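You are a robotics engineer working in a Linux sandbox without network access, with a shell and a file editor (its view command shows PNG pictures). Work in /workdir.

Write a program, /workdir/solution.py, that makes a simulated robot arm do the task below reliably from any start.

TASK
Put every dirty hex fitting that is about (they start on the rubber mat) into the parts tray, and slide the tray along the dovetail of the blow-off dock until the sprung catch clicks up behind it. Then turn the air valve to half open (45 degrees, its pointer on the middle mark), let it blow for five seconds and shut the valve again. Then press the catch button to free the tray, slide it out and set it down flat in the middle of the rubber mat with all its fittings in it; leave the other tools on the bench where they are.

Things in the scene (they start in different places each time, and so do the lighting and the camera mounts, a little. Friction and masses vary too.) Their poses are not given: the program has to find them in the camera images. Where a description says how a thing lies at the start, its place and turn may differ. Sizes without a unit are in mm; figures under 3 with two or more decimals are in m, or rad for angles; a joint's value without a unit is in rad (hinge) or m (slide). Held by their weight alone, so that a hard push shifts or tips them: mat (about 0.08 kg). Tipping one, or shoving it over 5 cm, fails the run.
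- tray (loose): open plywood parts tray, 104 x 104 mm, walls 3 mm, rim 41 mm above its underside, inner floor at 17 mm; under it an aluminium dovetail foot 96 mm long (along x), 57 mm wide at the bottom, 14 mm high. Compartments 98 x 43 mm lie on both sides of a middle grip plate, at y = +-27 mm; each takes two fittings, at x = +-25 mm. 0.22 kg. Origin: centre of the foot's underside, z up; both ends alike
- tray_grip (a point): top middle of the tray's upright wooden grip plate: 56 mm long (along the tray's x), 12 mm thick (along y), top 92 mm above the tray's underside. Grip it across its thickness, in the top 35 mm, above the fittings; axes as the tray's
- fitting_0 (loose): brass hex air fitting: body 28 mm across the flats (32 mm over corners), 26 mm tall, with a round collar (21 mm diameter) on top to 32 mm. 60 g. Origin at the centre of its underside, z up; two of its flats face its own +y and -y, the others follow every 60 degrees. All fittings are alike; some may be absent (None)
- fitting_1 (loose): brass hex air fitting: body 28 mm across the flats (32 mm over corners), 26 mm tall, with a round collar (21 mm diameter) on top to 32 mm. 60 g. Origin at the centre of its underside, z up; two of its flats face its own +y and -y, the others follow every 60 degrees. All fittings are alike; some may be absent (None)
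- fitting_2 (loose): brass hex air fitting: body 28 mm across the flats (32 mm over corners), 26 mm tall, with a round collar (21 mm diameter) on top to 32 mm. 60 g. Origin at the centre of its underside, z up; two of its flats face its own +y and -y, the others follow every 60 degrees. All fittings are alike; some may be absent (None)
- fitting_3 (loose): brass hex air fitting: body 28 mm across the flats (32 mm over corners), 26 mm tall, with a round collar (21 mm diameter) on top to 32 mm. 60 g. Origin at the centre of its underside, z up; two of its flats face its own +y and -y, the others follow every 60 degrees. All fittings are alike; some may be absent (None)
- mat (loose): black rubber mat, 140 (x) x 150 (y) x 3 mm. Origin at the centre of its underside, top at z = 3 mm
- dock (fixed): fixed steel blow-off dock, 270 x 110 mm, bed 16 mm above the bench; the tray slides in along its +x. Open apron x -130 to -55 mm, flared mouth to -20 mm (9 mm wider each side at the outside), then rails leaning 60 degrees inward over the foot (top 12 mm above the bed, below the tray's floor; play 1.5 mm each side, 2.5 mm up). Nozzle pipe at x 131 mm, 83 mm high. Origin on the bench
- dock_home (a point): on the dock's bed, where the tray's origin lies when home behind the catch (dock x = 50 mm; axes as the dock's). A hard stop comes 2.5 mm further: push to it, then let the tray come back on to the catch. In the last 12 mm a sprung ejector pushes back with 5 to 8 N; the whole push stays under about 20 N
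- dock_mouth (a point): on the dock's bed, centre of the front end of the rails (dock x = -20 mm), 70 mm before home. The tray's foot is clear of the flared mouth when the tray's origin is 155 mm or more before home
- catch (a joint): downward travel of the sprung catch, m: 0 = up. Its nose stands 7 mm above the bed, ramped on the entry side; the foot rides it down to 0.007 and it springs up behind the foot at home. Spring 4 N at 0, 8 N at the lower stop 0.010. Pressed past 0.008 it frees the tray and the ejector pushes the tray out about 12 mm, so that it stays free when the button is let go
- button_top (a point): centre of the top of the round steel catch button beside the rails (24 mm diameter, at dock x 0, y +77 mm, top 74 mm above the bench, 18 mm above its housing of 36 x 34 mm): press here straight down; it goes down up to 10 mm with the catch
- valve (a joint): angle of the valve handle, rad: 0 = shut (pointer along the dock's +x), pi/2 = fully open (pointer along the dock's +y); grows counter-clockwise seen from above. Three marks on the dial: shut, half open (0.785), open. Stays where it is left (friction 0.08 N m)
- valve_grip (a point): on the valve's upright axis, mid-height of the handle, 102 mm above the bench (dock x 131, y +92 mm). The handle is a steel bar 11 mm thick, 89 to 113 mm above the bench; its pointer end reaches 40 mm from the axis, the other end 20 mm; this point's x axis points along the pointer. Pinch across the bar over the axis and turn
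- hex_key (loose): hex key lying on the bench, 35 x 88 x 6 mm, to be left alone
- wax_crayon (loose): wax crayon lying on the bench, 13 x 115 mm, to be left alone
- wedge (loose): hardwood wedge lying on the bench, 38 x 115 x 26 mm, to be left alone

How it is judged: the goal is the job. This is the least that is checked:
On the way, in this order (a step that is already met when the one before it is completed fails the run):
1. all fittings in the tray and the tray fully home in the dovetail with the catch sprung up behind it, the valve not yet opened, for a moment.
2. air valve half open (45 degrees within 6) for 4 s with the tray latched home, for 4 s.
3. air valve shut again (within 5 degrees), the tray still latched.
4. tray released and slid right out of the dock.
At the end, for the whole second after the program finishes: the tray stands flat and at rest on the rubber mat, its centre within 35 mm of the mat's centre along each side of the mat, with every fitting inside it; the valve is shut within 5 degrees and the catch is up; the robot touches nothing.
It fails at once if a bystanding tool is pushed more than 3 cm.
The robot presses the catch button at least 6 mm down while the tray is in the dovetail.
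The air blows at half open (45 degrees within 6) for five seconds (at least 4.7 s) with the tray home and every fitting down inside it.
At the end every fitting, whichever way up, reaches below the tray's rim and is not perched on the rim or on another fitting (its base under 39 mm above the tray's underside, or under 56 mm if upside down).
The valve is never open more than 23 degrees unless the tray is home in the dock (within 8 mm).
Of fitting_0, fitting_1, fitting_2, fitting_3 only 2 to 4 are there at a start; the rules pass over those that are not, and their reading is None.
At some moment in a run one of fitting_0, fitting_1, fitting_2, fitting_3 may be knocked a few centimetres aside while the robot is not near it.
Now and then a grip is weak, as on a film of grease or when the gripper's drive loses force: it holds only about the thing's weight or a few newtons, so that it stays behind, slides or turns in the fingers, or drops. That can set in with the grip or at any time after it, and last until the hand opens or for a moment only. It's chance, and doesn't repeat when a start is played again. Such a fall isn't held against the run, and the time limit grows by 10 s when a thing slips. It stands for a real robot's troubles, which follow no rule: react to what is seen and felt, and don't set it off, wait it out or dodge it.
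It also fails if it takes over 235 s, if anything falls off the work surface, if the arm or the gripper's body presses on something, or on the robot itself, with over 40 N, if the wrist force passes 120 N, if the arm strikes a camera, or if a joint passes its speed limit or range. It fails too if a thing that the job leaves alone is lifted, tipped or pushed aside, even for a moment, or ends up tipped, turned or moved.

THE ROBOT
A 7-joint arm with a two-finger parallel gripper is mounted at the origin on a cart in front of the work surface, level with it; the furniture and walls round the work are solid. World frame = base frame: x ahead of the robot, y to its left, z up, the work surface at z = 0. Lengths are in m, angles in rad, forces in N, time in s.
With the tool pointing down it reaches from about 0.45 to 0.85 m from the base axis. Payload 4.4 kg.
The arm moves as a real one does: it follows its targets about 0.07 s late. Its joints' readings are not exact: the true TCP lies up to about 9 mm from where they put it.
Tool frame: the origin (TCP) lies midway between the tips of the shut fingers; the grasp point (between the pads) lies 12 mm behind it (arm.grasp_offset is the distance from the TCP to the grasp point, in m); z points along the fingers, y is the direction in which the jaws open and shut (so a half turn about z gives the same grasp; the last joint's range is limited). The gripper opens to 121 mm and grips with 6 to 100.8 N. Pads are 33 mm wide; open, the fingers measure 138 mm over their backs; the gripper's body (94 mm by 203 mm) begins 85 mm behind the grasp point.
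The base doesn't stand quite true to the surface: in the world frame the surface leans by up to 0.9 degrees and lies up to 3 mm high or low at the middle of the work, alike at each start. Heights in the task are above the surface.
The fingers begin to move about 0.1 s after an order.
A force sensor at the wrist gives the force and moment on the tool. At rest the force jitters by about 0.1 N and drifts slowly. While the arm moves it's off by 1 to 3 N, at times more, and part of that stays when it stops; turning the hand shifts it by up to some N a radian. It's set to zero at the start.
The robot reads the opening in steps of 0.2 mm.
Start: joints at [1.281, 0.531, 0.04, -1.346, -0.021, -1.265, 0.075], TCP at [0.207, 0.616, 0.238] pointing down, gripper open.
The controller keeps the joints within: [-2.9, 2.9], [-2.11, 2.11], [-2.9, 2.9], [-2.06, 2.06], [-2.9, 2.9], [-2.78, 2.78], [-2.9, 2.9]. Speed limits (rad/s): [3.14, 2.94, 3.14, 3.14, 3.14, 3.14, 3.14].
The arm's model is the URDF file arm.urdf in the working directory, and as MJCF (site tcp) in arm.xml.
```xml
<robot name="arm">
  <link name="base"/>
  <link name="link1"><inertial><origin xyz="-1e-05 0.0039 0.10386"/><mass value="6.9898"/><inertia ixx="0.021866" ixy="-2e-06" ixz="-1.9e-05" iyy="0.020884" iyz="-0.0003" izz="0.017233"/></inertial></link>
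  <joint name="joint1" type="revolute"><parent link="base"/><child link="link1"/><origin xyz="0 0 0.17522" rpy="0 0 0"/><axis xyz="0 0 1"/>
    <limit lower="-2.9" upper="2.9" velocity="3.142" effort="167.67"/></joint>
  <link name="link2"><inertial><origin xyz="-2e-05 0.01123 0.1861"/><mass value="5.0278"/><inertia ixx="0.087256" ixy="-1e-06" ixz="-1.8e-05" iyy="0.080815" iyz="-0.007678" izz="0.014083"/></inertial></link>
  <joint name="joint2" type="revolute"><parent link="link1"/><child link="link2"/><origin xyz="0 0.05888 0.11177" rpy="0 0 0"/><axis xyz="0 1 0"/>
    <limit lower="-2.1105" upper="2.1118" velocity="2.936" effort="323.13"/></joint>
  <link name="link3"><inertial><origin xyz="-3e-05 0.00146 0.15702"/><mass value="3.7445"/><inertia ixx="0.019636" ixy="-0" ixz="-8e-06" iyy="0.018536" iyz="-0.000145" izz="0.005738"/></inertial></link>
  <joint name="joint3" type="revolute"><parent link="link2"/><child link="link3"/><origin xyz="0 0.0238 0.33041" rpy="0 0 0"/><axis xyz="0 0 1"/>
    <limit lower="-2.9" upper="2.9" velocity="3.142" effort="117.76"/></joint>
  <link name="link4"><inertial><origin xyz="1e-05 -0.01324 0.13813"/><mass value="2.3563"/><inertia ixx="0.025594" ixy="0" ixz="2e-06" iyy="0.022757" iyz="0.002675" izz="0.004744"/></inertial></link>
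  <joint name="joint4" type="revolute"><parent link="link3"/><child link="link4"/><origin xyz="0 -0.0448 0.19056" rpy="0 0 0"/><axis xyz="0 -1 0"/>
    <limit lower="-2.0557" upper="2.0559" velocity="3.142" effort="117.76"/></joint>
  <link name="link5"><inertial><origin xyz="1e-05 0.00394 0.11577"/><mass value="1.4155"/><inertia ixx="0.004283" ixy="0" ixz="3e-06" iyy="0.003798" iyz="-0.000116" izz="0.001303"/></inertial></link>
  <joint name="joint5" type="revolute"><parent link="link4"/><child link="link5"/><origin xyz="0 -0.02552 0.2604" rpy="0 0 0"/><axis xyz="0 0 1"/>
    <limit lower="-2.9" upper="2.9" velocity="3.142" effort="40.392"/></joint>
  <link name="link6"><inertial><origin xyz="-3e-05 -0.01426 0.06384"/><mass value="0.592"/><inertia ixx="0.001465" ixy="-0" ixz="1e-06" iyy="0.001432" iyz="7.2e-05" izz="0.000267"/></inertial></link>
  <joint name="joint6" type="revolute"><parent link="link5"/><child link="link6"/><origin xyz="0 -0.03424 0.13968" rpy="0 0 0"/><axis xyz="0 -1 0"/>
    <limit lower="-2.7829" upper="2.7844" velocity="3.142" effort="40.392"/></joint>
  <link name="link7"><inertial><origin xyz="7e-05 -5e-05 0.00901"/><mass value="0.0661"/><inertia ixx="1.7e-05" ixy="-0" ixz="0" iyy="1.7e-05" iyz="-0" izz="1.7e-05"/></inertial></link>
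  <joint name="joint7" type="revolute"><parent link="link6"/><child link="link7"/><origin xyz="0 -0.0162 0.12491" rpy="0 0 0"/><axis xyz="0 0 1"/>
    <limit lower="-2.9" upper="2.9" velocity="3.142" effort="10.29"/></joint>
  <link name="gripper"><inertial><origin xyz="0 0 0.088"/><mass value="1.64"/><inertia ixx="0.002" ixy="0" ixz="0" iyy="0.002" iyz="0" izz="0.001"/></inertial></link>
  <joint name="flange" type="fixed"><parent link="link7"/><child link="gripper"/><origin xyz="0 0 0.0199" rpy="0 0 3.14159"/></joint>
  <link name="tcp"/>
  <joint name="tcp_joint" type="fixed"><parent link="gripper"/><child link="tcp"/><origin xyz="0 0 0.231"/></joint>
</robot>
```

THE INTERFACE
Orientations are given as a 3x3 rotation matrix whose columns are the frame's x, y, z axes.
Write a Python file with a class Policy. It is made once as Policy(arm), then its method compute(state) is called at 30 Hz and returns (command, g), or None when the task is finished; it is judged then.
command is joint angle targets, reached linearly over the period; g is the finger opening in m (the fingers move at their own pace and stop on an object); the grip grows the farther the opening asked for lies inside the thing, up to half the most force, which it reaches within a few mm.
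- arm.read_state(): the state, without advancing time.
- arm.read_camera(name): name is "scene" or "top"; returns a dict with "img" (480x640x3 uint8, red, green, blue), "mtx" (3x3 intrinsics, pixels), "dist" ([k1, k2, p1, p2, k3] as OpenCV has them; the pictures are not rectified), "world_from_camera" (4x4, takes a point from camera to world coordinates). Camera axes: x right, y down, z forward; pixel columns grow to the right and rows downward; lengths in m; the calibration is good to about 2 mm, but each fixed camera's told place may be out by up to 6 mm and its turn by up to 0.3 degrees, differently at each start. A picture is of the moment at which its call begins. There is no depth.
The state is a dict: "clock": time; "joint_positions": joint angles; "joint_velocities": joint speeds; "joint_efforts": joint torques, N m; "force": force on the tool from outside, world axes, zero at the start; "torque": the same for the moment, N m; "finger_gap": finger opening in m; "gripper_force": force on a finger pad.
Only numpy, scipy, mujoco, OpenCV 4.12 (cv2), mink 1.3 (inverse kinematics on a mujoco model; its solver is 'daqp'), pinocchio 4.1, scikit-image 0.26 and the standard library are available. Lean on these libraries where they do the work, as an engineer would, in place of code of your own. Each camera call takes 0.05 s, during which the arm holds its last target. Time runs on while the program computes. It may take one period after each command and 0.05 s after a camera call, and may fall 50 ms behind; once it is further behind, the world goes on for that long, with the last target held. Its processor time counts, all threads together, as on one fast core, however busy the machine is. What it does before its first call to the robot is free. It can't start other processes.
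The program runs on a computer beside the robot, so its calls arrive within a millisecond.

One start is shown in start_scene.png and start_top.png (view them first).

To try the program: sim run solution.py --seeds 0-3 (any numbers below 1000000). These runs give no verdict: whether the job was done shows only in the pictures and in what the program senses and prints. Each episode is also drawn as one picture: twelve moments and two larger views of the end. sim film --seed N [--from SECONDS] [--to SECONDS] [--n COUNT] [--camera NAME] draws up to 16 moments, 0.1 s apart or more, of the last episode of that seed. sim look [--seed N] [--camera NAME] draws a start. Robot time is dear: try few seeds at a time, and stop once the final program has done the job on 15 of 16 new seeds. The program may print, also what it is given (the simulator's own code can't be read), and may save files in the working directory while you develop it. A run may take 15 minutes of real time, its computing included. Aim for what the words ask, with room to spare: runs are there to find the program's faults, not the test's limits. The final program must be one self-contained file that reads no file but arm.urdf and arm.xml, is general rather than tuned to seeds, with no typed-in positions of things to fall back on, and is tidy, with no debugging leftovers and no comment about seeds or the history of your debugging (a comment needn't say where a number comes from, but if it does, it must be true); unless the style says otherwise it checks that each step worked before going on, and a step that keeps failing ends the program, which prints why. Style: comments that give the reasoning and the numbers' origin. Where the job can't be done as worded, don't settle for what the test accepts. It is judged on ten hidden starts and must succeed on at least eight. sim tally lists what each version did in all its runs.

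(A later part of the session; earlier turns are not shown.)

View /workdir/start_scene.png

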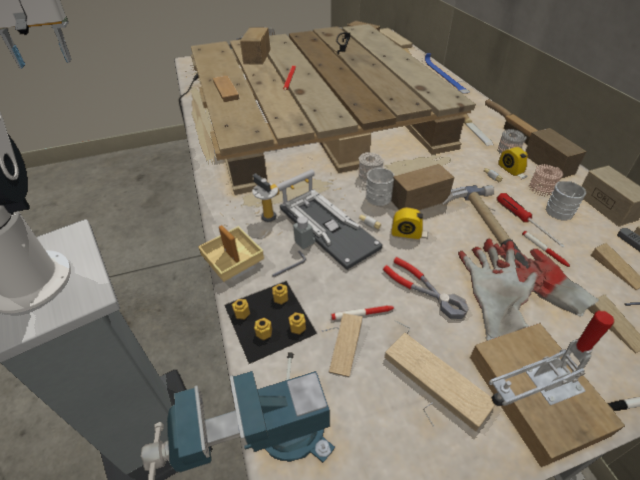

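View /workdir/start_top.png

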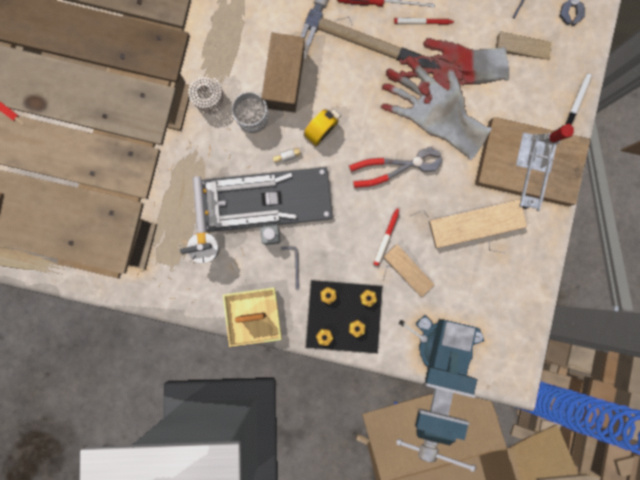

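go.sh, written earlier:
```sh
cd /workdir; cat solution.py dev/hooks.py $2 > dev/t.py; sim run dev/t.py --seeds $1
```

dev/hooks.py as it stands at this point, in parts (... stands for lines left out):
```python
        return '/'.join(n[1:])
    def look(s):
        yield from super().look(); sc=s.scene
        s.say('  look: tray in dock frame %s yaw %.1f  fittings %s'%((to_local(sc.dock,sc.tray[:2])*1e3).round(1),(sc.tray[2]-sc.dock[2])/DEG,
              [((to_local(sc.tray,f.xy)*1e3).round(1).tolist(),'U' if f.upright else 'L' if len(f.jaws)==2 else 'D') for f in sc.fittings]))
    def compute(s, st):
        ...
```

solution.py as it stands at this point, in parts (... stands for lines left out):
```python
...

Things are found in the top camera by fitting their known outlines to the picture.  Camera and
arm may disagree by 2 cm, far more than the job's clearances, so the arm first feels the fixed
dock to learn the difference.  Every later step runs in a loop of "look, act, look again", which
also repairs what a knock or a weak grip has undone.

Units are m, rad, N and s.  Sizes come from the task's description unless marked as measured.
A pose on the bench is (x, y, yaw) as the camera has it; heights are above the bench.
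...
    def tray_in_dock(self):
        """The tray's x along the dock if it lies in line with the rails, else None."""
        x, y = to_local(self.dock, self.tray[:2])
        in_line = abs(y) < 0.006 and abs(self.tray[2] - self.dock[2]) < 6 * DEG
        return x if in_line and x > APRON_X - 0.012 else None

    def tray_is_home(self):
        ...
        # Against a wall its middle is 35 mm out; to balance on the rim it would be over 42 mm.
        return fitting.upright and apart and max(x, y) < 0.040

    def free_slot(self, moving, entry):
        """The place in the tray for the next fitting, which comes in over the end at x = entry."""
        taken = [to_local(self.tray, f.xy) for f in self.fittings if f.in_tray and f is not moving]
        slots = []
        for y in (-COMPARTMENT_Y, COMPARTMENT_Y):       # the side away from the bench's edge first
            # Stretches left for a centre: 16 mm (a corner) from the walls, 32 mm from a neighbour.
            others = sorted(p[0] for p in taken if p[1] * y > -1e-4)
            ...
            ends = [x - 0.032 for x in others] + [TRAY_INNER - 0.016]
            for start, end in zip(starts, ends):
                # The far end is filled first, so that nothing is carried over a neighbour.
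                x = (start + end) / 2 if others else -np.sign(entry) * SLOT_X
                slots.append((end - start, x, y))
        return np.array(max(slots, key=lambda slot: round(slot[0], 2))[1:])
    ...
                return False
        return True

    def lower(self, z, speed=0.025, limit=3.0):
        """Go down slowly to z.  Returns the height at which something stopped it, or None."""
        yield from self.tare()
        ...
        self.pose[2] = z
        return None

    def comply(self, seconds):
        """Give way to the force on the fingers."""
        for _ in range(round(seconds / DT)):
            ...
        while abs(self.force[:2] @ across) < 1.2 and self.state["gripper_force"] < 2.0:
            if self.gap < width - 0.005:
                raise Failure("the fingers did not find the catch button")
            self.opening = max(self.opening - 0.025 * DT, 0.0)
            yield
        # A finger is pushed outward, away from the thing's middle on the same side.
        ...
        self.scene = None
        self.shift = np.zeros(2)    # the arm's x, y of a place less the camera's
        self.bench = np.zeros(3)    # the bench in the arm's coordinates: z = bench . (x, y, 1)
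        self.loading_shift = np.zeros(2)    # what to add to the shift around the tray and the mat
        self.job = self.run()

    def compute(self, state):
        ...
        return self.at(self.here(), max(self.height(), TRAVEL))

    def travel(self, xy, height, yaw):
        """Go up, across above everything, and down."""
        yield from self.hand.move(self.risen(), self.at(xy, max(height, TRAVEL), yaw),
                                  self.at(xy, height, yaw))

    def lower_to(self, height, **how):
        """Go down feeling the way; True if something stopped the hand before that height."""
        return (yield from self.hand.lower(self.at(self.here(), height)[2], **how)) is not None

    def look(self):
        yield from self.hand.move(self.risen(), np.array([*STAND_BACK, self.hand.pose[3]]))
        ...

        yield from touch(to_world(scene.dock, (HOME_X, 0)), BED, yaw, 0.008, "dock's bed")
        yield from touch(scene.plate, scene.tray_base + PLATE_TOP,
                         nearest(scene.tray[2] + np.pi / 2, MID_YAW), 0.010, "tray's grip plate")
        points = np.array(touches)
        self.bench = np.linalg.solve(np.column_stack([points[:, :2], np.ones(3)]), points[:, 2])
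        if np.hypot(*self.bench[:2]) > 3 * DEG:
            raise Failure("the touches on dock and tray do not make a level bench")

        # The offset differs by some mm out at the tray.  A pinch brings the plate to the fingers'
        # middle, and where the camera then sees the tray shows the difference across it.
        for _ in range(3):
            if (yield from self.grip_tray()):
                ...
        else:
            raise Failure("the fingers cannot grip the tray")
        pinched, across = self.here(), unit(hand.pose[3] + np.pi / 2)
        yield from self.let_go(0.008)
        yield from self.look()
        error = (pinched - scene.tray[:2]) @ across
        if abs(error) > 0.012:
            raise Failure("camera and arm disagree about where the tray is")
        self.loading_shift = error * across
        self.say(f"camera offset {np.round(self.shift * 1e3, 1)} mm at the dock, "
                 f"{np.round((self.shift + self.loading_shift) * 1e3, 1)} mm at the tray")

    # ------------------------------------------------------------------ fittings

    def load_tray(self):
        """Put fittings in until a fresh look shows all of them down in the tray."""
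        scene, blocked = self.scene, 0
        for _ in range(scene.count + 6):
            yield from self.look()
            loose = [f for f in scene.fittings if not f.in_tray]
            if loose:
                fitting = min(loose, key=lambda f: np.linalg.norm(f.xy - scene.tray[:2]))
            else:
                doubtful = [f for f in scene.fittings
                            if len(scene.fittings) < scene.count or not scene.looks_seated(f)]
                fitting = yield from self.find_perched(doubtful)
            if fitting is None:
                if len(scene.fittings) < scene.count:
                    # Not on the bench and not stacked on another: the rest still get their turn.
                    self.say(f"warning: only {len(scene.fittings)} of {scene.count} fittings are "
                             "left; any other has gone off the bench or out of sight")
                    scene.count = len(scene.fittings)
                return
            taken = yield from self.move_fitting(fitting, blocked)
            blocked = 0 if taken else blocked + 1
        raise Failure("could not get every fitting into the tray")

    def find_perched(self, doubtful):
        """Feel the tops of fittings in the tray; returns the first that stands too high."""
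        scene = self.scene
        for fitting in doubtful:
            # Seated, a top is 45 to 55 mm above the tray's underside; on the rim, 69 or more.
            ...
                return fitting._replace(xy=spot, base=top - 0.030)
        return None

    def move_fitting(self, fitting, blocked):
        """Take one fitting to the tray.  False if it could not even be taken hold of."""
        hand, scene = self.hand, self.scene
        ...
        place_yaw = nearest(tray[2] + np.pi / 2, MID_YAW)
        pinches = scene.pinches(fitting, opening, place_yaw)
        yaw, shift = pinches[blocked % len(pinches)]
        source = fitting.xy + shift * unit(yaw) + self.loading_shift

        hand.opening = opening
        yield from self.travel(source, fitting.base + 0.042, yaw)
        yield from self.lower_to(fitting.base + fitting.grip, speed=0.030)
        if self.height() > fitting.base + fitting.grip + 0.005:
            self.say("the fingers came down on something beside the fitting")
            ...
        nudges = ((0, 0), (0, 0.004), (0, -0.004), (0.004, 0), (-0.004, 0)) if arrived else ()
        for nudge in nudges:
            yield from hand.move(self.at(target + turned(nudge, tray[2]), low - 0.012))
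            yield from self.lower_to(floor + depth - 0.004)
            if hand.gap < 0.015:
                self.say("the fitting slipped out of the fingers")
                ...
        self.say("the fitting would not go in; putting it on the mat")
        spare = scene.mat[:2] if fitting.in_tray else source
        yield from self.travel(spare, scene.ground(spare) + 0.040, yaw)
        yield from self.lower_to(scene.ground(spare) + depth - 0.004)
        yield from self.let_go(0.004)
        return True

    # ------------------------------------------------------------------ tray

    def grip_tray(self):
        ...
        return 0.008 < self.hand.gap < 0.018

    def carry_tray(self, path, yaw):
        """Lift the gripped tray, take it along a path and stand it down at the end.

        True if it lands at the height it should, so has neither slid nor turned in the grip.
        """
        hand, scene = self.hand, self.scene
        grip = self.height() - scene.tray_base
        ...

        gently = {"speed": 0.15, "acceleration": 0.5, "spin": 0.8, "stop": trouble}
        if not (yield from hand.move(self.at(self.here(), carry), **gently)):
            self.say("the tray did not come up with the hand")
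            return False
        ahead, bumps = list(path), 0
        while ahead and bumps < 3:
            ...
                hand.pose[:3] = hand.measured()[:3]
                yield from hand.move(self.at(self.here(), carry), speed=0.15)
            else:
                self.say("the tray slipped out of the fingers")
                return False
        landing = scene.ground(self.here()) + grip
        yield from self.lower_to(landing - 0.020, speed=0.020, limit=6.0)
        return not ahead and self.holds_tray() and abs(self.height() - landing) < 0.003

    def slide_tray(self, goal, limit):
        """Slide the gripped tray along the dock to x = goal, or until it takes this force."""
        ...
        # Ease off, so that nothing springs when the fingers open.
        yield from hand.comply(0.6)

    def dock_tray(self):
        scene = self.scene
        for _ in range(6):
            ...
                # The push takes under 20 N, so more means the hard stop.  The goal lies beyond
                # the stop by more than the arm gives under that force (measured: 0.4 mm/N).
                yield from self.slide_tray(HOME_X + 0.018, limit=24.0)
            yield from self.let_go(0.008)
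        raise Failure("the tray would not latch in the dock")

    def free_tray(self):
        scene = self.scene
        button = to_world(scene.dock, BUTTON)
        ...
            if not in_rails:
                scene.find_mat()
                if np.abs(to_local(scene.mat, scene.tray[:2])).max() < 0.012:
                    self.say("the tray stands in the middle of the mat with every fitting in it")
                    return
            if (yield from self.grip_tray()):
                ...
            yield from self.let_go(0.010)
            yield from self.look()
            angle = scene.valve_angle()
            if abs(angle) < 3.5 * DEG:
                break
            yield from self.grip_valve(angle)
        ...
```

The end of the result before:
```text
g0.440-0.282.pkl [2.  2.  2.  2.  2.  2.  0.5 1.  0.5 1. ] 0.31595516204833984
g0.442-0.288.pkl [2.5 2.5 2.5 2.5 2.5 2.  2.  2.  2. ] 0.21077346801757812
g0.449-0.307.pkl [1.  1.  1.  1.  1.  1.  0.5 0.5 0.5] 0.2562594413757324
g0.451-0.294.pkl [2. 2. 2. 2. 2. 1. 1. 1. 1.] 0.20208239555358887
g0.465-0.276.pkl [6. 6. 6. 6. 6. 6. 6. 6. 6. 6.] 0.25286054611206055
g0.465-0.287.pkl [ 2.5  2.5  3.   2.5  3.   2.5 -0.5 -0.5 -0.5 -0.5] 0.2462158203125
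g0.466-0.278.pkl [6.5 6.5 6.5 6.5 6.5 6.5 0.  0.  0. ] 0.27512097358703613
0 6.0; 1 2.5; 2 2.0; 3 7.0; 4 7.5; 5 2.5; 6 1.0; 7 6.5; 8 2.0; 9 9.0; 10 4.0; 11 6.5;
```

```bash
cd /workdir; sed -i 's/abs(angle) < 3.5 \* DEG/abs(angle) < 4 * DEG/' solution.py; bash dev/go.sh 8-11
```

```text
seed 8: ran (137.84 s, 2.17 s of it while the program computed)
  peaks (forces smoothed over 0.04 s; joint_speed as a share of its limit): {'wrist_N': 32.03, 'joint_speed': 0.72}
  printed:
       0.0 s  3 fittings on the mat
      29.4 s    look: tray in dock frame [118.4 193.8] yaw -17.3  fittings [([-381.9, -64.1], 'U'), ([-278.3, -121.2], 'U'), ([-298.1, -73.9], 'U')]
      29.4 s  camera offset [4.8 3.7] mm at the dock, [4.2 3.8] mm at the tray
      29.7 s    look: tray in dock frame [118.4 193.8] yaw -17.3  fittings [([-297.3, -73.7], 'U'), ([-278.5, -121.1], 'U'), ([-382.5, -64.1], 'U')]
      40.1 s  fitting let go 10 mm above the tray's floor
      42.2 s    look: tray in dock frame [118.1 193.3] yaw -17.4  fittings [([-381.5, -64.9], 'U'), ([-297.4, -72.7], 'U'), ([19.2, -26.7], 'U')]
      52.1 s  fitting let go -0 mm above the tray's floor
      54.2 s    look: tray in dock frame [117.8 193.3] yaw -17.3  fittings [([-381.2, -64.4], 'U'), ([19.9, 25.8], 'U'), ([19.3, -26.8], 'U')]
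      64.8 s  fitting let go -1 mm above the tray's floor
      67.1 s    look: tray in dock frame [117.7 193.4] yaw -17.9  fittings [([19.4, -26.6], 'U'), ([19.8, 25.5], 'U'), ([-24.0, -30.0], 'U')]
      88.5 s    look: tray in dock frame [49.2 -0.1] yaw 0.1  fittings [([-23.5, -30.8], 'U'), ([22.3, 24.5], 'U'), ([21.0, -27.3], 'U')]
      88.5 s  the tray is latched home with every fitting in it
      94.4 s  valve half open
     103.3 s    look: tray in dock frame [49.2 -0.1] yaw 0.1  fittings [([-23.5, -30.9], 'U'), ([22.2, 24.6], 'U'), ([20.9, -26.9], 'U')]
     103.3 s  valve shut, seen at 0.5 degrees
     109.7 s    look: tray in dock frame [ 8.2 -0.7] yaw -0.1  fittings [([-1.8, -31.1], 'U'), ([27.4, 26.8], 'U'), ([29.9, -27.3], 'U')]
     109.7 s  button pressed 11 mm; the tray is free
     121.7 s    look: tray in dock frame [-110.8    0. ] yaw -0.3  fittings [([-4.0, -31.1], 'U'), ([24.9, 27.1], 'U'), ([27.4, -28.1], 'U')]
     136.1 s    look: tray in dock frame [-223.  198.] yaw -5.4  fittings [([-5.3, -25.5], 'U'), ([24.0, 31.0], 'U'), ([26.1, -23.4], 'U')]
     136.1 s  the tray stands in the middle of the mat with every fitting in it
     136.1 s  done
    log 0.440-0.282 bench [ 0.0081 -0.0174 -0.007 ]
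seed 9: ran (133.42 s, 2.26 s of it while the program computed)
  peaks (forces smoothed over 0.04 s; joint_speed as a share of its limit): {'wrist_N': 30.03, 'joint_speed': 0.73}
  printed:
       0.0 s  2 fittings on the mat
      30.5 s    look: tray in dock frame [  4.2 231.7] yaw -27.7  fittings [([-169.5, -74.6], 'U'), ([-91.8, -86.1], 'U')]
      30.5 s  camera offset [-2.1 -0.2] mm at the dock, [-1.7 -0.4] mm at the tray
      30.8 s    look: tray in dock frame [  4.2 231.6] yaw -27.7  fittings [([-169.1, -78.1], 'U'), ([-91.4, -85.1], 'U')]
      40.3 s  fitting let go -0 mm above the tray's floor
      42.9 s    look: tray in dock frame [  6.5 234.7] yaw -23.1  fittings [([-175.7, -64.3], 'U'), ([26.5, -21.9], 'U')]
      52.1 s  fitting let go -0 mm above the tray's floor
      54.5 s    look: tray in dock frame [  6.3 234.7] yaw -23.1  fittings [([26.7, -21.9], 'U'), ([21.6, 23.8], 'U')]
      75.0 s    look: tray in dock frame [49.1  0.3] yaw -0.2  fittings [([23.3, 23.3], 'U'), ([27.4, -19.9], 'U')]
      75.0 s  the tray is latched home with every fitting in it
      80.9 s  valve half open
      89.9 s    look: tray in dock frame [49.2  0.3] yaw -0.1  fittings [([23.2, 23.2], 'U'), ([27.7, -20.2], 'U')]
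      89.9 s  valve shut, seen at 0.5 degrees
      96.7 s    look: tray in dock frame [ 4.1 -0.1] yaw 0.2  fittings [([34.6, 24.2], 'U'), ([19.9, -24.3], 'U')]
      96.7 s  button pressed 10 mm; the tray is free
     108.9 s    look: tray in dock frame [-110.4    0.6] yaw 0.0  fittings [([31.3, 24.0], 'U'), ([17.7, -22.6], 'U')]
     114.6 s  no firm hold of the tray's grip plate
     117.0 s    look: tray in dock frame [-110.5    1. ] yaw -0.0  fittings [([31.4, 23.7], 'U'), ([17.8, -22.8], 'U')]
     131.7 s    look: tray in dock frame [-160.4  241.7] yaw 1.4  fittings [([16.2, -26.5], 'U'), ([29.4, 22.0], 'U')]
     131.7 s  the tray stands in the middle of the mat with every fitting in it
     131.7 s  done
    log 0.439-0.293 bench [ 0.009  -0.0183 -0.0077]
seed 10: ran (161.3 s, 2.63 s of it while the program computed)
  peaks (forces smoothed over 0.04 s; joint_speed as a share of its limit): {'wrist_N': 35.35, 'joint_speed': 0.74}
  printed:
       0.0 s  4 fittings on the mat
      30.4 s    look: tray in dock frame [ 25.7 218.7] yaw -4.0  fittings [([-249.0, -74.6], 'U'), ([-179.9, -70.0], 'U'), ([-265.3, -13.1], 'U'), ([-179.9, -33.8], 'U')]
      30.4 s  camera offset [ 4.2 -0.4] mm at the dock, [ 3.3 -0.2] mm at the tray
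      30.7 s    look: tray in dock frame [ 25.6 218.7] yaw -4.0  fittings [([-179.8, -69.8], 'U'), ([-248.8, -74.0], 'U'), ([-265.3, -12.9], 'U'), ([-179.9, -33.7], 'U')]
      39.8 s  fitting let go -0 mm above the tray's floor
      42.1 s    look: tray in dock frame [ 25.6 218.7] yaw -4.1  fittings [([-248.9, -74.5], 'U'), ([-265.3, -13.7], 'U'), ([-180.3, -68.2], 'U'), ([21.1, -31.2], 'U')]
      51.2 s  fitting let go -0 mm above the tray's floor
      53.5 s    look: tray in dock frame [ 25.5 218.7] yaw -4.1  fittings [([-248.9, -74.5], 'U'), ([-265.1, -13.4], 'U'), ([21.5, 24.5], 'U'), ([21.1, -31.3], 'U')]
      62.9 s  fitting let go -1 mm above the tray's floor
      65.4 s    look: tray in dock frame [ 25.4 218.7] yaw -4.1  fittings [([-264.8, -13.3], 'U'), ([-21.6, -28.5], 'U'), ([21.4, 24.5], 'U'), ([21.0, -31.3], 'U')]
      75.0 s  fitting let go -1 mm above the tray's floor
      77.4 s    look: tray in dock frame [ 25.3 218.7] yaw -4.1  fittings [([-21.5, -28.4], 'U'), ([-21.0, 24.8], 'U'), ([21.3, 24.6], 'U'), ([21.1, -31.3], 'U')]
      82.1 s  no firm hold of the tray's grip plate
      83.7 s    look: tray in dock frame [ 25.1 218. ] yaw -4.4  fittings [([-21.1, 24.8], 'U'), ([-21.4, -28.3], 'U'), ([21.5, 24.5], 'U'), ([21.1, -31.2], 'U')]
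     104.2 s    look: tray in dock frame [49.5 -0.3] yaw -0.1  fittings [([-19.4, -29.4], 'U'), ([23.5, -32.7], 'U'), ([23.8, 23.7], 'U'), ([-19.0, 23.5], 'U')]
     104.2 s  the tray is latched home with every fitting in it
     110.1 s  valve half open
     119.1 s    look: tray in dock frame [49.5 -0.3] yaw -0.2  fittings [([-19.5, -29.6], 'U'), ([23.4, -32.6], 'U'), ([23.8, 23.7], 'U'), ([-18.9, 23.5], 'U')]
     119.1 s  valve shut, seen at 0.0 degrees
     125.9 s    look: tray in dock frame [18.1 -0.6] yaw -0.1  fittings [([26.6, -34.1], 'U'), ([-4.8, 24.2], 'U'), ([-2.9, -29.5], 'U'), ([23.1, 25.0], 'U')]
     125.9 s  button pressed 10 mm; the tray is free
     131.1 s  no firm hold of the tray's grip plate
     133.1 s    look: tray in dock frame [18.1 -0.6] yaw -0.2  fittings [([26.5, -33.9], 'U'), ([-4.9, 24.3], 'U'), ([-2.8, -29.9], 'U'), ([23.1, 25.1], 'U')]
     145.5 s    look: tray in dock frame [-1.106e+02  1.000e-01] yaw -0.4  fittings [([25.5, -34.1], 'U'), ([-6.8, 24.0], 'U'), ([-5.4, -29.5], 'U'), ([22.4, 25.1], 'U')]
     159.6 s    look: tray in dock frame [-186.4  190.5] yaw 9.1  fittings [([-7.0, 26.8], 'U'), ([-5.3, -25.8], 'U'), ([25.1, -30.9], 'U'), ([21.5, 27.4], 'U')]
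     159.6 s  the tray stands in the middle of the mat with every fitting in it
     159.6 s  done
    log 0.454-0.292 bench [ 0.0091 -0.0173 -0.0076]
seed 11: ran (145.41 s, 2.41 s of it while the program computed)
  peaks (forces smoothed over 0.04 s; joint_speed as a share of its limit): {'wrist_N': 35.36, 'joint_speed': 0.74}
  printed:
       0.0 s  4 fittings on the mat
      29.4 s    look: tray in dock frame [ 34.1 194.1] yaw 7.2  fittings [([-242.6, 56.4], 'U'), ([-180.2, 59.6], 'U'), ([-187.3, -12.3], 'U'), ([-246.0, -121.5], 'U')]
      29.4 s  camera offset [12.6  2.8] mm at the dock, [12.8  2.8] mm at the tray
      29.7 s    look: tray in dock frame [ 34.  194.1] yaw 7.1  fittings [([-179.5, 59.3], 'U'), ([-242.9, 55.9], 'U'), ([-186.6, -11.9], 'U'), ([-245.9, -121.7], 'U')]
      38.8 s  fitting let go -0 mm above the tray's floor
      41.0 s    look: tray in dock frame [ 34.1 194.1] yaw 7.1  fittings [([-243.3, 56.0], 'U'), ([-179.5, 58.7], 'U'), ([20.5, -29.6], 'U'), ([-246.0, -121.5], 'U')]
      49.7 s  fitting let go -0 mm above the tray's floor
      51.9 s    look: tray in dock frame [ 33.9 194. ] yaw 7.2  fittings [([-244.1, 55.3], 'U'), ([20.5, -29.4], 'U'), ([19.9, 27.2], 'U'), ([-245.9, -121.3], 'U')]
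      61.3 s  fitting let go -1 mm above the tray's floor
      63.7 s    look: tray in dock frame [ 33.8 194.1] yaw 7.1  fittings [([20.5, -29.4], 'U'), ([-22.5, -28.4], 'U'), ([19.9, 27.0], 'U'), ([-245.6, -121.7], 'U')]
      73.6 s  fitting let go -2 mm above the tray's floor
      75.9 s    look: tray in dock frame [ 33.8 194. ] yaw 7.1  fittings [([20.6, -29.4], 'U'), ([-22.6, -28.3], 'U'), ([19.9, 27.0], 'U'), ([-23.1, 26.3], 'U')]
      96.3 s    look: tray in dock frame [49.7  0.2] yaw -0.2  fittings [([-21.2, -28.0], 'U'), ([22.7, -29.8], 'U'), ([21.2, 26.9], 'U'), ([-20.9, 26.4], 'U')]
      96.3 s  the tray is latched home with every fitting in it
     102.2 s  valve half open
     111.1 s    look: tray in dock frame [49.6  0.2] yaw -0.2  fittings [([22.8, -29.8], 'U'), ([21.3, 27.0], 'U'), ([-21.0, -27.9], 'U'), ([-20.8, 26.3], 'U')]
     111.1 s  valve shut, seen at 0.0 degrees
     117.7 s    look: tray in dock frame [15.9  0.1] yaw 0.2  fittings [([28.5, -31.6], 'U'), ([30.7, 25.6], 'U'), ([-4.2, -28.5], 'U'), ([-2.0, 27.1], 'U')]
     117.7 s  button pressed 10 mm; the tray is free
     129.8 s    look: tray in dock frame [-110.8    2.5] yaw 0.3  fittings [([27.0, -31.2], 'U'), ([29.0, 25.6], 'U'), ([-5.8, -28.3], 'U'), ([-3.4, 26.6], 'U')]
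     143.8 s    look: tray in dock frame [-188.3  197.3] yaw 1.6  fittings [([-8.1, -30.1], 'U'), ([24.8, -33.2], 'U'), ([26.3, 23.2], 'U'), ([-6.2, 24.6], 'U')]
     143.8 s  the tray stands in the middle of the mat with every fitting in it
     143.8 s  done
    log 0.442-0.290 bench [ 0.009  -0.0173 -0.0076]
seed 8 drawn, picture: /workdir/pics/film_24_8.png
seed 9 drawn, picture: /workdir/pics/film_24_9.png
seed 10 drawn, picture: /workdir/pics/film_24_10.png
seed 11 drawn, picture: /workdir/pics/film_24_11.png
4 run
```

```bash
cd /workdir; python3 - <<'E'
import pickle,numpy as np
np.set_printoptions(precision=2,suppress=True,linewidth=200)
log,*_=pickle.load(open('data/log0.440-0.282.pkl','rb'))
for l in log:
    if 39.9<l[1]<40.5: print('%.2f'%l[1],l[2]*1e3,l[3][2]*1e3,l[4],l[5])
for k in ('0.440-0.282','0.454-0.292','0.442-0.290'):
  log,*_=pickle.load(open('data/log%s.pkl'%k,'rb')); f=np.array([np.linalg.norm(l[4]) for l in log])
  print([(round(log[i][1],1),log[i][0][-22:],round(f[i])) for i in range(len(f)) if f[i]>12 and f[i]==f[max(0,i-15):i+15].max()])
E
sim film --seed 8 --from 39.6 --to 40.2 --n 4 --camera scene
```

```text
39.93 [ 468.88  -28.19   38.48 -238.51] 40.68604891725572 [-0.33  0.26 -0.6 ] [-0.03 -0.05  0.  ]
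39.97 [ 468.88  -28.19   37.65 -238.51] 39.85326790850338 [-0.24 -0.16 -0.3 ] [-0.04 -0.03 -0.02]
40.00 [ 468.88  -28.19   36.82 -238.51] 39.01547843660016 [-0.11 -0.04 -0.16] [-0.05 -0.03 -0.02]
40.03 [ 468.88  -28.19   35.98 -238.51] 38.18435242862339 [-0.13  0.07 -0.52] [-0.04 -0.03 -0.01]
40.07 [ 468.88  -28.19   35.15 -238.51] 37.35102347446709 [ 0.21  0.01 -0.26] [-0.03 -0.04 -0.02]
40.10 [ 468.88  -28.19   36.81 -238.51] 36.81487868777866 [-4.33  0.99 29.82] [ 2.21 -0.39  0.35]
40.13 [ 468.88  -28.19   36.81 -238.51] 36.76332225097737 [-4.06  5.78 24.16] [ 2.5  -0.26  0.45]
40.17 [ 468.88  -28.19   36.81 -238.51] 36.84473535994023 [-0.22  1.57  7.73] [ 0.69 -0.24  0.08]
40.20 [ 468.88  -28.19   36.81 -238.51] 36.95650251317314 [-0.04  0.57  0.31] [ 0.06 -0.05 -0.  ]
40.23 [ 468.88  -28.19   36.81 -238.51] 37.06571316934759 [ 0.   -0.7   0.07] [-0.09 -0.05 -0.  ]
40.27 [ 468.88  -28.19   36.81 -238.51] 37.087548738963584 [ 0.05 -0.15  0.77] [-0.04 -0.04 -0.  ]
40.30 [ 468.88  -28.19   36.81 -238.51] 37.0512954456601 [-0.04 -0.11  1.01] [-0.01 -0.05 -0.01]
40.33 [ 468.88  -28.19   36.81 -238.51] 37.01637203825714 [ 0.04 -0.48  3.61] [ 0.12 -0.16 -0.03]
40.37 [ 468.88  -28.19   36.81 -238.51] 37.03036172455668 [ 0.57 -0.49  2.92] [ 0.05 -0.18 -0.07]
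40.40 [ 468.88  -28.19   36.95 -238.51] 37.02783793155662 [ 0.33 -0.69  2.77] [ 0.03 -0.17 -0.05]
40.43 [ 468.88  -28.19   37.79 -238.51] 37.0213746205803 [ 0.39 -0.74  3.27] [ 0.03 -0.19 -0.06]
40.47 [ 468.88  -28.19   39.69 -238.51] 37.035572396725364 [ 0.51 -0.25  1.54] [ 0.   -0.14 -0.04]
[(6.7, 'calibrate/travel/move', 13), (18.8, 'eel_height/travel/move', 14), (22.3, '/grip_tray/travel/move', 31), (40.1, 've_fitting/let_go/open', 30), (52.1, 've_fitting/let_go/open', 41), (64.9, 've_fitting/let_go/open', 36), (79.4, 'y/slide_tray/tare/wait', 19), (85.4, 'tray/slide_tray/comply', 24), (107.3, 'free_tray/wait', 19), (132.8, 'eturn_tray/let_go/open', 22)]
[(6.8, 'calibrate/travel/move', 12), (19.4, 'eel_height/travel/move', 15), (23.1, '/grip_tray/travel/move', 24), (39.8, 've_fitting/let_go/open', 36), (51.2, 've_fitting/let_go/open', 47), (63.0, 've_fitting/let_go/open', 33), (75.0, 've_fitting/let_go/open', 40), (94.7, 'y/slide_tray/tare/wait', 18), (100.9, 'tray/slide_tray/comply', 25), (123.4, 'free_tray/wait', 19), (156.4, 'eturn_tray/let_go/open', 24)]
[(6.8, 'calibrate/travel/move', 14), (18.3, 'eel_height/travel/move', 16), (22.1, '/grip_tray/travel/move', 24), (38.8, 've_fitting/let_go/open', 41), (49.7, 've_fitting/let_go/open', 38), (61.4, 've_fitting/let_go/open', 38), (73.6, 've_fitting/let_go/open', 47), (87.0, 'y/slide_tray/tare/wait', 23), (93.1, 'tray/slide_tray/comply', 25), (115.3, 'free_tray/wait', 19), (140.7, 'eturn_tray/let_go/open', 27)]
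picture: /workdir/pics/part_2_8.png
```

```bash
cd /workdir; python3 - <<'E'
s=open('solution.py').read()
def rep(a,b):
    global s
    assert s.count(a)==1,(s.count(a),a); s=s.replace(a,b)
def between(a,b,new):
    global s
    i=s.index(a); j=s.index(b,i); s=s[:i]+new+s[j:]
rep('''dock to learn the difference.  Every later step runs in a loop of "look, act, look again", which
also repairs what a knock or a weak grip has undone.
''','''dock to learn the difference.  The tray is loaded on the dock's open apron: where it starts, it is
at the bench's edge and may be so near the pallet that the gripper's body would touch that.  Every
step runs in a loop of "act, look again", which also repairs what a knock or a weak grip has undone.
''')
between('''
        # The offset differs by some mm out at the tray.''','''
    # ------------------------------------------------------------------ fittings''','''        self.say(f"camera offset {np.round(self.shift * 1e3, 1)} mm")
''')
rep('''        self.loading_shift = np.zeros(2)    # what to add to the shift around the tray and the mat
''','')
rep(" * unit(yaw) + self.loading_shift"," * unit(yaw)")
rep('''                         nearest(scene.tray[2] + np.pi / 2, MID_YAW), 0.010, "tray's grip plate")''','''                         nearest(scene.tray[2], yaw), 0.010, "tray's grip plate")''')
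rep('''        """Go up, across above everything, and down."""
        yield from self.hand.move(self.risen(), self.at(xy, max(height, TRAVEL), yaw),
                                  self.at(xy, height, yaw))
''','''        """Go up, across above everything, and down; or straight there if only the height differs."""
        goal = self.at(xy, height, yaw)
        if np.allclose(goal[[0, 1, 3]], self.hand.pose[[0, 1, 3]], atol=0.001):
            yield from self.hand.move(goal)
        else:
            yield from self.hand.move(self.risen(), self.at(xy, max(height, TRAVEL), yaw), goal)
''')
rep('''        return (yield from self.hand.lower(self.at(self.here(), height)[2], **how)) is not None
''','''        return (yield from self.hand.lower(self.at(self.here(), height)[2], **how))
''')
between('''    def lower(self, z''','''    def comply(''','''    def lower(self, z, speed=0.025, limit=3.0, gentle=0.0):
        """Go down slowly to z, the last `gentle` metres at a creep.  True if something stops it."""
        yield from self.tare()
        rate = 0.0
        # The arm lags by 0.1 s: the readings, not the targets, tell how far down it is.
        while self.measured()[2] > z + 0.1 * rate and self.pose[2] > z - 0.005:
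            if np.linalg.norm(self.force) > limit:
                self.pose[2] = self.measured()[2]
                return True
            wanted = min(speed, 0.008) if self.pose[2] < z + gentle else speed
            rate += np.clip(wanted - rate, -0.15 * DT, 0.15 * DT)
            self.pose[2] -= rate * DT
            yield
        self.pose[2] = z
        return False

''')
rep("yield from self.lower_to(floor + depth - 0.004)","yield from self.lower_to(floor + depth - 0.004, gentle=0.007)")
rep("yield from self.lower_to(scene.ground(spare) + depth - 0.004)","yield from self.lower_to(scene.ground(spare) + depth - 0.004, gentle=0.007)")
rep("yield from self.lower_to(landing - 0.020, speed=0.020, limit=6.0)","yield from self.lower_to(landing - 0.020, limit=6.0, gentle=0.023)")
rep("fitting.base + fitting.grip, speed=0.030)","fitting.base + fitting.grip)")
rep("self.opening = max(self.opening - 0.025 * DT, 0.0)","self.opening = max(self.opening - 0.035 * DT, 0.0)")
rep('''        in_line = abs(y) < 0.006 and abs(self.tray[2] - self.dock[2]) < 6 * DEG
        return x if in_line and x > APRON_X - 0.012 else None''','''        in_line = abs(y) < 0.009 and abs(self.tray[2] - self.dock[2]) < 9 * DEG
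        return x if in_line and APRON_X - 0.010 < x < HOME_X + 0.010 else None''')
rep('''    def free_slot(self, moving, entry):
        """The place in the tray for the next fitting, which comes in over the end at x = entry."""
        taken = [to_local(self.tray, f.xy) for f in self.fittings if f.in_tray and f is not moving]''','''    def free_slot(self):
        """The roomiest place in the tray for the next fitting, which comes in over its -x end."""
        taken = [to_local(self.tray, f.xy) for f in self.fittings if f.in_tray]''')
rep("for y in (-COMPARTMENT_Y, COMPARTMENT_Y):       # the side away from the bench's edge first","for y in (COMPARTMENT_Y, -COMPARTMENT_Y):")
rep("if others else -np.sign(entry) * SLOT_X","if others else SLOT_X")
between('''    def load_tray(self):''','''    def find_perched''','''    def load_tray(self):
        """Put fittings in until the latest look shows all of them down in the tray."""
        scene, blocked = self.scene, 0
        for _ in range(scene.count + 7):
            loose = [f for f in scene.fittings if not f.in_tray]
            if loose:       # the nearest first, so that none is carried over another
                fitting = min(loose, key=lambda f: np.linalg.norm(f.xy - scene.tray[:2]))
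            else:
                doubtful = [f for f in scene.fittings
                            if len(scene.fittings) < scene.count or not scene.looks_seated(f)]
                fitting = yield from self.find_perched(doubtful)
            if fitting is None:
                if len(scene.fittings) < scene.count:
                    # Not on the bench and not stacked on another: the rest still get their turn.
                    self.say(f"warning: only {len(scene.fittings)} of {scene.count} fittings are "
                             "left; any other has gone off the bench or out of sight")
                    scene.count = len(scene.fittings)
                return
            held = yield from self.pick_fitting(fitting, blocked)
            blocked = 0 if held else blocked + 1
            if held:
                yield from self.place_fitting(fitting)
            yield from self.look()
        raise Failure("could not get every fitting into the tray")

''')
between('''    def move_fitting(''','''    # ------------------------------------------------------------------ tray''','''    def loading_yaw(self):
        """The fingers fit into a compartment only with the jaws along it."""
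        return nearest(self.scene.tray[2] + np.pi / 2, MID_YAW)

    def pick_fitting(self, fitting, blocked):
        """Take hold of a fitting, another way for each try that was blocked; True if it is held."""
        hand, opening = self.hand, 0.044
        pinches = self.scene.pinches(fitting, opening, self.loading_yaw())
        yaw, shift = pinches[blocked % len(pinches)]
        hand.opening = opening
        yield from self.travel(fitting.xy + shift * unit(yaw), fitting.base + 0.040, yaw)
        yield from self.lower_to(fitting.base + fitting.grip)
        if self.height() > fitting.base + fitting.grip + 0.005:
            self.say("the fingers came down on something beside the fitting")
            return False
        yield from hand.close(0.028)
        if 0.019 < hand.gap < 0.038 and hand.is_firm:     # collar 21 mm, corners or ends 32 mm
            return True
        self.say("no firm hold of the fitting")
        yield from self.let_go(0.008)
        return False

    def holds_fitting(self):
        return self.hand.gap > 0.015

    def fitting_route(self, slot, off_centre):
        """Waypoints from where the fitting is held to above its slot.

        The way is low, so that a drop is short: round the tray's end and along the compartment,
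        3 mm wide of the slot so as to pass the grip plate with 8 mm to spare.  Only if the dock
        or the plate bars that is it taken high.
        """
        scene, source, yaw = self.scene, self.here(), self.loading_yaw()
        low = scene.tray_base + FITTING_CARRY
        end, y = -TRAY_HALF - 0.020, slot[1] + np.copysign(0.003, slot[1])
        side = np.copysign(TRAY_HALF, to_local(scene.tray, source)[1])
        corner, gate, above = to_world(scene.tray, [(end, side), (end, y), (slot[0], y)]) + off_centre
        for way in ([gate], [corner, gate]):
            if (scene.clear_of_dock([source, *way], 0.032)
                    and distance_to_segment(scene.plate, source, way[0]) > 0.062):
                return [self.at(source, self.height() + 0.045),
                        *(self.at(xy, low, yaw) for xy in (*way, above))]
        high = TRAVEL + 0.010
        return [self.at(source, high), self.at(above, high, yaw), self.at(above, low, yaw)]

    def place_fitting(self, fitting):
        """Carry the held fitting to a free slot and stand it on the tray's floor."""
        hand, scene = self.hand, self.scene
        source, source_yaw = self.here(), hand.pose[3]
        depth = self.height() - fitting.base
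        # If it is held off centre, the fingers and the fitting share the loss of room.
        off_centre = (source - fitting.xy) @ unit(source_yaw) / 2 * unit(self.loading_yaw())
        slot = scene.free_slot()
        arrived = yield from hand.move(
            *self.fitting_route(slot, off_centre), speed=0.3, acceleration=1.0, spin=1.5,
            stop=lambda: not self.holds_fitting() or np.linalg.norm(hand.force) > 8)

        # The fitting is inside once the fingertips are down at the collars' height (49 mm): they
        # rest on the rim or a neighbour, or it has slid in the grip.  Higher up it is itself
        # caught on something, so try a little to each side.
        floor, hover = scene.tray_base + TRAY_FLOOR, scene.tray_base + 0.066
        for nudge in ((0, 0), (0, 0.004), (0, -0.004), (0.004, 0), (-0.004, 0)):
            if not (arrived and self.holds_fitting()):
                break
            yield from hand.move(self.at(to_world(scene.tray, slot + nudge) + off_centre, hover))
            yield from self.lower_to(floor + depth - 0.004, gentle=0.007)
            if self.holds_fitting() and self.height() < scene.tray_base + 0.051:
                fall = max(self.height() - floor - depth, 0.0)
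                self.say(f"fitting let go {fall * 1e3:.0f} mm above the tray's floor")
                yield from self.let_go(0.0015)
                return
            yield from hand.move(self.at(self.here(), hover))
        if not self.holds_fitting():
            self.say("the fitting slipped out of the fingers")
            return

        self.say("the fitting would not go in; setting it down to try again")
        spare = scene.mat[:2] if fitting.in_tray else source
        yield from self.travel(spare, scene.ground(spare) + 0.040, source_yaw)
        yield from self.lower_to(scene.ground(spare) + depth - 0.004, gentle=0.007)
        yield from self.let_go(0.004)

''')
rep('''        """Lift the gripped tray, take it along a path and stand it down at the end.

        True if it lands at the height it should, so has neither slid nor turned in the grip.
        """''','''        """Lift the gripped tray, take it along a path and stand it down at the end."""''')
rep('''did not come up with the hand")
            return False''','''did not come up with the hand")
            return''')
rep('''                self.say("the tray slipped out of the fingers")
                return False''','''                self.say("the tray slipped out of the fingers")
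                return''')
rep('''        return not ahead and self.holds_tray() and abs(self.height() - landing) < 0.003
''','')
between('''    def dock_tray(self):''','''    def free_tray''','''    def bring_tray_to_apron(self):
        scene = self.scene
        for _ in range(6):
            if scene.tray_in_dock() is not None:
                return
            if (yield from self.grip_tray()):
                # Round the button's housing, and on to the apron from the side.
                x, y = to_local(scene.dock, scene.tray[:2])
                corner = [(APRON_X, min(y, 0.19))] if y > 0.06 and x > APRON_X + 0.02 else []
                path = to_world(scene.dock, corner + [(APRON_X, 0)])
                yield from self.carry_tray(path, self.dock_yaw())
                yield from self.let_go(0.008)
            yield from self.look()
        raise Failure("could not bring the tray to the dock's apron")

    def dock_tray(self):
        scene = self.scene
        for _ in range(6):
            yield from self.bring_tray_to_apron()
            yield from self.load_tray()
            if scene.tray_is_home():
                self.say(f"the tray is latched home with {scene.count} fittings in it")
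                return
            if scene.tray_in_dock() is not None and (yield from self.grip_tray()):
                # The push takes under 20 N, so more means the hard stop.  The goal lies beyond
                # the stop by more than the arm gives under that force (measured: 0.4 mm/N).
                yield from self.slide_tray(HOME_X + 0.018, limit=24.0)
                yield from self.let_go(0.008)
            yield from self.look()
        raise Failure("the tray would not latch in the dock")

''')
rep('''                yield from self.let_go(0.008)
            yield from self.load_tray()
''','''                yield from self.let_go(0.008)
            yield from self.look()
            yield from self.load_tray()
''')
rep('''self.say("the tray stands in the middle of the mat with every fitting in it")''','''self.say(f"the tray stands mid-mat with {scene.count} fittings in it")''')
open('solution.py','w').write(s)
E
sed -i "s/s.say('  look: tray/s.say('  look: mat %s tray/; s/%((to_local(sc.dock/%((to_local(sc.mat,sc.tray[:2])*1e3).round(),(to_local(sc.dock/" dev/hooks.py
bash dev/go.sh 12-15
```

```text
seed 12: ran (127.09 s, 1.96 s of it while the program computed)
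  peaks (forces smoothed over 0.04 s; joint_speed as a share of its limit): {'wrist_N': 24.39, 'joint_speed': 0.73}
  printed:
       0.0 s  2 fittings on the mat
      21.0 s  camera offset [ 3.6 -1.1] mm
      24.5 s  no firm hold of the tray's grip plate
      26.0 s    look: mat [  23. -212.] tray in dock frame [ 16.1 188.1] yaw 6.3  fittings [([-245.2, -39.0], 'U'), ([-169.3, -24.3], 'U')]
      39.6 s    look: mat [-165.  -89.] tray in dock frame [-110.1    1.5] yaw -0.2  fittings [([-113.8, 120.3], 'U'), ([-40.5, 143.0], 'U')]
      49.4 s  fitting let go 0 mm above the tray's floor
      52.2 s    look: mat [-165.  -89.] tray in dock frame [-110.1    1.5] yaw -0.3  fittings [([-116.2, 126.7], 'U'), ([22.6, 30.5], 'U')]
      61.5 s  fitting let go 0 mm above the tray's floor
      64.5 s    look: mat [-165.  -89.] tray in dock frame [-110.1    1.5] yaw -0.2  fittings [([21.7, -32.3], 'U'), ([22.6, 30.6], 'U')]
      79.3 s    look: mat [-165. -249.] tray in dock frame [49.8 -0.3] yaw -0.1  fittings [([23.9, -31.3], 'U'), ([24.6, 30.5], 'U')]
      79.3 s  the tray is latched home with 2 fittings in it
      85.0 s  valve half open
      94.0 s    look: mat [-165. -249.] tray in dock frame [49.8 -0.2] yaw -0.1  fittings [([24.0, -31.3], 'U'), ([24.8, 30.5], 'U')]
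      94.0 s  valve shut, seen at -0.5 degrees
     100.3 s    look: mat [-165. -206.] tray in dock frame [ 7.6 -0.4] yaw -0.8  fittings [([31.3, -32.0], 'U'), ([34.8, 28.8], 'U')]
     100.3 s  button pressed 10 mm; the tray is free
     112.2 s    look: mat [-165.  -87.] tray in dock frame [-111.7    2. ] yaw -0.9  fittings [([28.7, -31.7], 'U'), ([33.4, 29.5], 'U')]
     125.3 s    look: mat [-2. -5.] tray in dock frame [-191.9  165.8] yaw -1.3  fittings [([26.4, -25.7], 'U'), ([29.2, 33.0], 'U')]
     125.3 s  the tray stands mid-mat with 2 fittings in it
     125.3 s  done
    log 0.446-0.296 bench [ 0.0088 -0.0167 -0.0074]
seed 13: ran (123.97 s, 2.07 s of it while the program computed)
  peaks (forces smoothed over 0.04 s; joint_speed as a share of its limit): {'wrist_N': 24.45, 'joint_speed': 0.74}
  printed:
       0.0 s  2 fittings on the mat
      21.8 s  camera offset [0. 0.] mm
      34.7 s    look: mat [-209. -134.] tray in dock frame [-109.7    0.5] yaw -0.2  fittings [([-106.5, 238.8], 'U'), ([-160.7, 199.8], 'U')]
      44.9 s  fitting let go 0 mm above the tray's floor
      47.8 s    look: mat [-209. -134.] tray in dock frame [-109.7    0.4] yaw -0.2  fittings [([21.1, 25.8], 'U'), ([-5.5, 228.6], 'U')]
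      56.9 s  fitting let go 3 mm above the tray's floor
      60.0 s    look: mat [-209. -134.] tray in dock frame [-109.7    0.5] yaw -0.1  fittings [([21.1, 25.6], 'U'), ([21.2, -28.6], 'U')]
      74.8 s    look: mat [-200. -293.] tray in dock frame [49.3 -0.2] yaw 0.0  fittings [([24.8, 25.6], 'U'), ([24.6, -28.1], 'U')]
      74.8 s  the tray is latched home with 2 fittings in it
      80.6 s  valve half open
      89.5 s    look: mat [-200. -293.] tray in dock frame [49.3 -0.2] yaw -0.0  fittings [([24.8, 25.6], 'U'), ([24.7, -28.0], 'U')]
      89.5 s  valve shut, seen at -0.5 degrees
      96.0 s    look: mat [-202. -255.] tray in dock frame [12.1 -0.4] yaw 0.1  fittings [([35.4, -29.2], 'U'), ([35.0, 24.8], 'U')]
      96.0 s  button pressed 10 mm; the tray is free
     108.1 s    look: mat [-209. -131.] tray in dock frame [-1.121e+02  1.000e-01] yaw 0.3  fittings [([32.9, 24.8], 'U'), ([33.3, -29.4], 'U')]
     122.3 s    look: mat [-1. -3.] tray in dock frame [-227.3  215.7] yaw -3.9  fittings [([30.8, 27.9], 'U'), ([31.2, -25.1], 'U')]
     122.3 s  the tray stands mid-mat with 2 fittings in it
     122.3 s  done
    log 0.465-0.303 bench [ 0.0087 -0.0173 -0.0074]
seed 14: ran (149.53 s, 2.17 s of it while the program computed)
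  peaks (forces smoothed over 0.04 s; joint_speed as a share of its limit): {'wrist_N': 23.41, 'joint_speed': 0.73}
  printed:
       0.0 s  4 fittings on the mat
      20.9 s  camera offset [ 7.  -3.7] mm
      34.0 s    look: mat [223.  43.] tray in dock frame [-108.    -0.9] yaw 0.2  fittings [([-12.6, 177.4], 'U'), ([-59.6, 262.4], 'U'), ([-80.1, 194.0], 'U'), ([10.1, 259.5], 'U')]
      43.8 s  fitting let go 0 mm above the tray's floor
      46.9 s    look: mat [223.  43.] tray in dock frame [-107.7   -0.7] yaw -0.3  fittings [([-81.7, 193.3], 'U'), ([7.3, 259.2], 'U'), ([-59.8, 267.3], 'U'), ([32.5, 33.2], 'U')]
      56.6 s  fitting let go 0 mm above the tray's floor
      59.7 s    look: mat [223.  44.] tray in dock frame [-107.7   -0.7] yaw -0.2  fittings [([-59.0, 266.3], 'U'), ([8.1, 259.6], 'U'), ([32.5, 33.2], 'U'), ([22.8, -25.8], 'U')]
      69.1 s  fitting let go 0 mm above the tray's floor
      72.2 s    look: mat [223.  44.] tray in dock frame [-107.7   -0.7] yaw -0.2  fittings [([-61.5, 261.7], 'U'), ([-14.1, 29.0], 'U'), ([32.4, 33.0], 'U'), ([22.6, -25.5], 'U')]
      82.1 s  fitting let go 0 mm above the tray's floor
      85.4 s    look: mat [223.  43.] tray in dock frame [-107.8   -0.7] yaw -0.2  fittings [([-14.2, 28.9], 'U'), ([32.7, 33.1], 'U'), ([22.6, -25.3], 'U'), ([-18.9, -24.4], 'U')]
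     100.3 s    look: mat [217. 200.] tray in dock frame [49.3 -0.1] yaw 0.0  fittings [([-10.9, 28.2], 'U'), ([17.5, 32.7], 'U'), ([26.6, -25.7], 'U'), ([-14.3, -24.5], 'U')]
     100.3 s  the tray is latched home with 4 fittings in it
     106.1 s  valve half open
     115.1 s    look: mat [217. 200.] tray in dock frame [49.4  0. ] yaw -0.0  fittings [([-10.8, 28.1], 'U'), ([17.4, 32.4], 'U'), ([26.6, -25.9], 'U'), ([-14.6, -24.7], 'U')]
     115.1 s  valve shut, seen at 1.0 degrees
     121.8 s    look: mat [220. 165.] tray in dock frame [14.3 -1.1] yaw -0.2  fittings [([35.4, 33.0], 'U'), ([5.9, 28.5], 'U'), ([-0.7, -24.7], 'U'), ([29.5, -23.1], 'U')]
     121.8 s  button pressed 11 mm; the tray is free
     134.0 s    look: mat [224.  41.] tray in dock frame [-110.2   -1.7] yaw -0.0  fittings [([3.5, 28.5], 'U'), ([32.1, 32.3], 'U'), ([27.2, -24.0], 'U'), ([-2.8, -24.3], 'U')]
     147.9 s    look: mat [4. 2.] tray in dock frame [-141.5  219.6] yaw -1.8  fittings [([30.0, 36.9], 'U'), ([-5.0, -21.2], 'U'), ([1.0, 32.6], 'U'), ([25.2, -20.3], 'U')]
     147.9 s  the tray stands mid-mat with 4 fittings in it
     147.9 s  done
    log 0.441-0.293 bench [ 0.0087 -0.018  -0.0075]
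seed 15: ran (121.71 s, 1.97 s of it while the program computed)
  peaks (forces smoothed over 0.04 s; joint_speed as a share of its limit): {'wrist_N': 23.31, 'joint_speed': 0.72}
  printed:
       0.0 s  2 fittings on the mat
      20.9 s  camera offset [ 5.5 -0.8] mm
      33.6 s    look: mat [185.  76.] tray in dock frame [-108.9    0.5] yaw -0.2  fittings [([-124.8, 191.7], 'U'), ([-115.8, 18.2], 'U')]
      42.8 s  fitting let go 0 mm above the tray's floor
      45.6 s    look: mat [185.  76.] tray in dock frame [-108.8    0.5] yaw -0.2  fittings [([22.4, 25.8], 'U'), ([-125.3, 191.4], 'U')]
      55.3 s  fitting let go 0 mm above the tray's floor
      58.4 s    look: mat [185.  76.] tray in dock frame [-108.8    0.4] yaw -0.2  fittings [([22.3, 25.8], 'U'), ([22.7, -28.0], 'U')]
      73.1 s    look: mat [198. 234.] tray in dock frame [49.7 -0.2] yaw 0.0  fittings [([26.0, 26.3], 'U'), ([25.4, -27.7], 'U')]
      73.1 s  the tray is latched home with 2 fittings in it
      79.0 s  valve half open
      88.0 s    look: mat [198. 234.] tray in dock frame [49.7 -0.2] yaw 0.1  fittings [([25.9, 26.3], 'U'), ([25.4, -27.6], 'U')]
      88.0 s  valve shut, seen at -0.5 degrees
      94.5 s    look: mat [195. 198.] tray in dock frame [12.8 -0.4] yaw -0.2  fittings [([34.6, 25.7], 'U'), ([35.9, -28.2], 'U')]
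      94.5 s  button pressed 10 mm; the tray is free
     106.5 s    look: mat [185.  74.] tray in dock frame [-1.112e+02 -1.000e-01] yaw -0.2  fittings [([32.3, 25.4], 'U'), ([33.5, -28.2], 'U')]
     119.9 s    look: mat [2. 3.] tray in dock frame [-196.4  177.6] yaw 3.9  fittings [([30.6, 28.9], 'U'), ([32.3, -23.8], 'U')]
     119.9 s  the tray stands mid-mat with 2 fittings in it
     119.9 s  done
    log 0.445-0.304 bench [ 0.0087 -0.0177 -0.0074]
seed 12 drawn, picture: /workdir/pics/film_28_12.png
seed 13 drawn, picture: /workdir/pics/film_28_13.png
seed 14 drawn, picture: /workdir/pics/film_28_14.png
seed 15 drawn, picture: /workdir/pics/film_28_15.png
4 run
```

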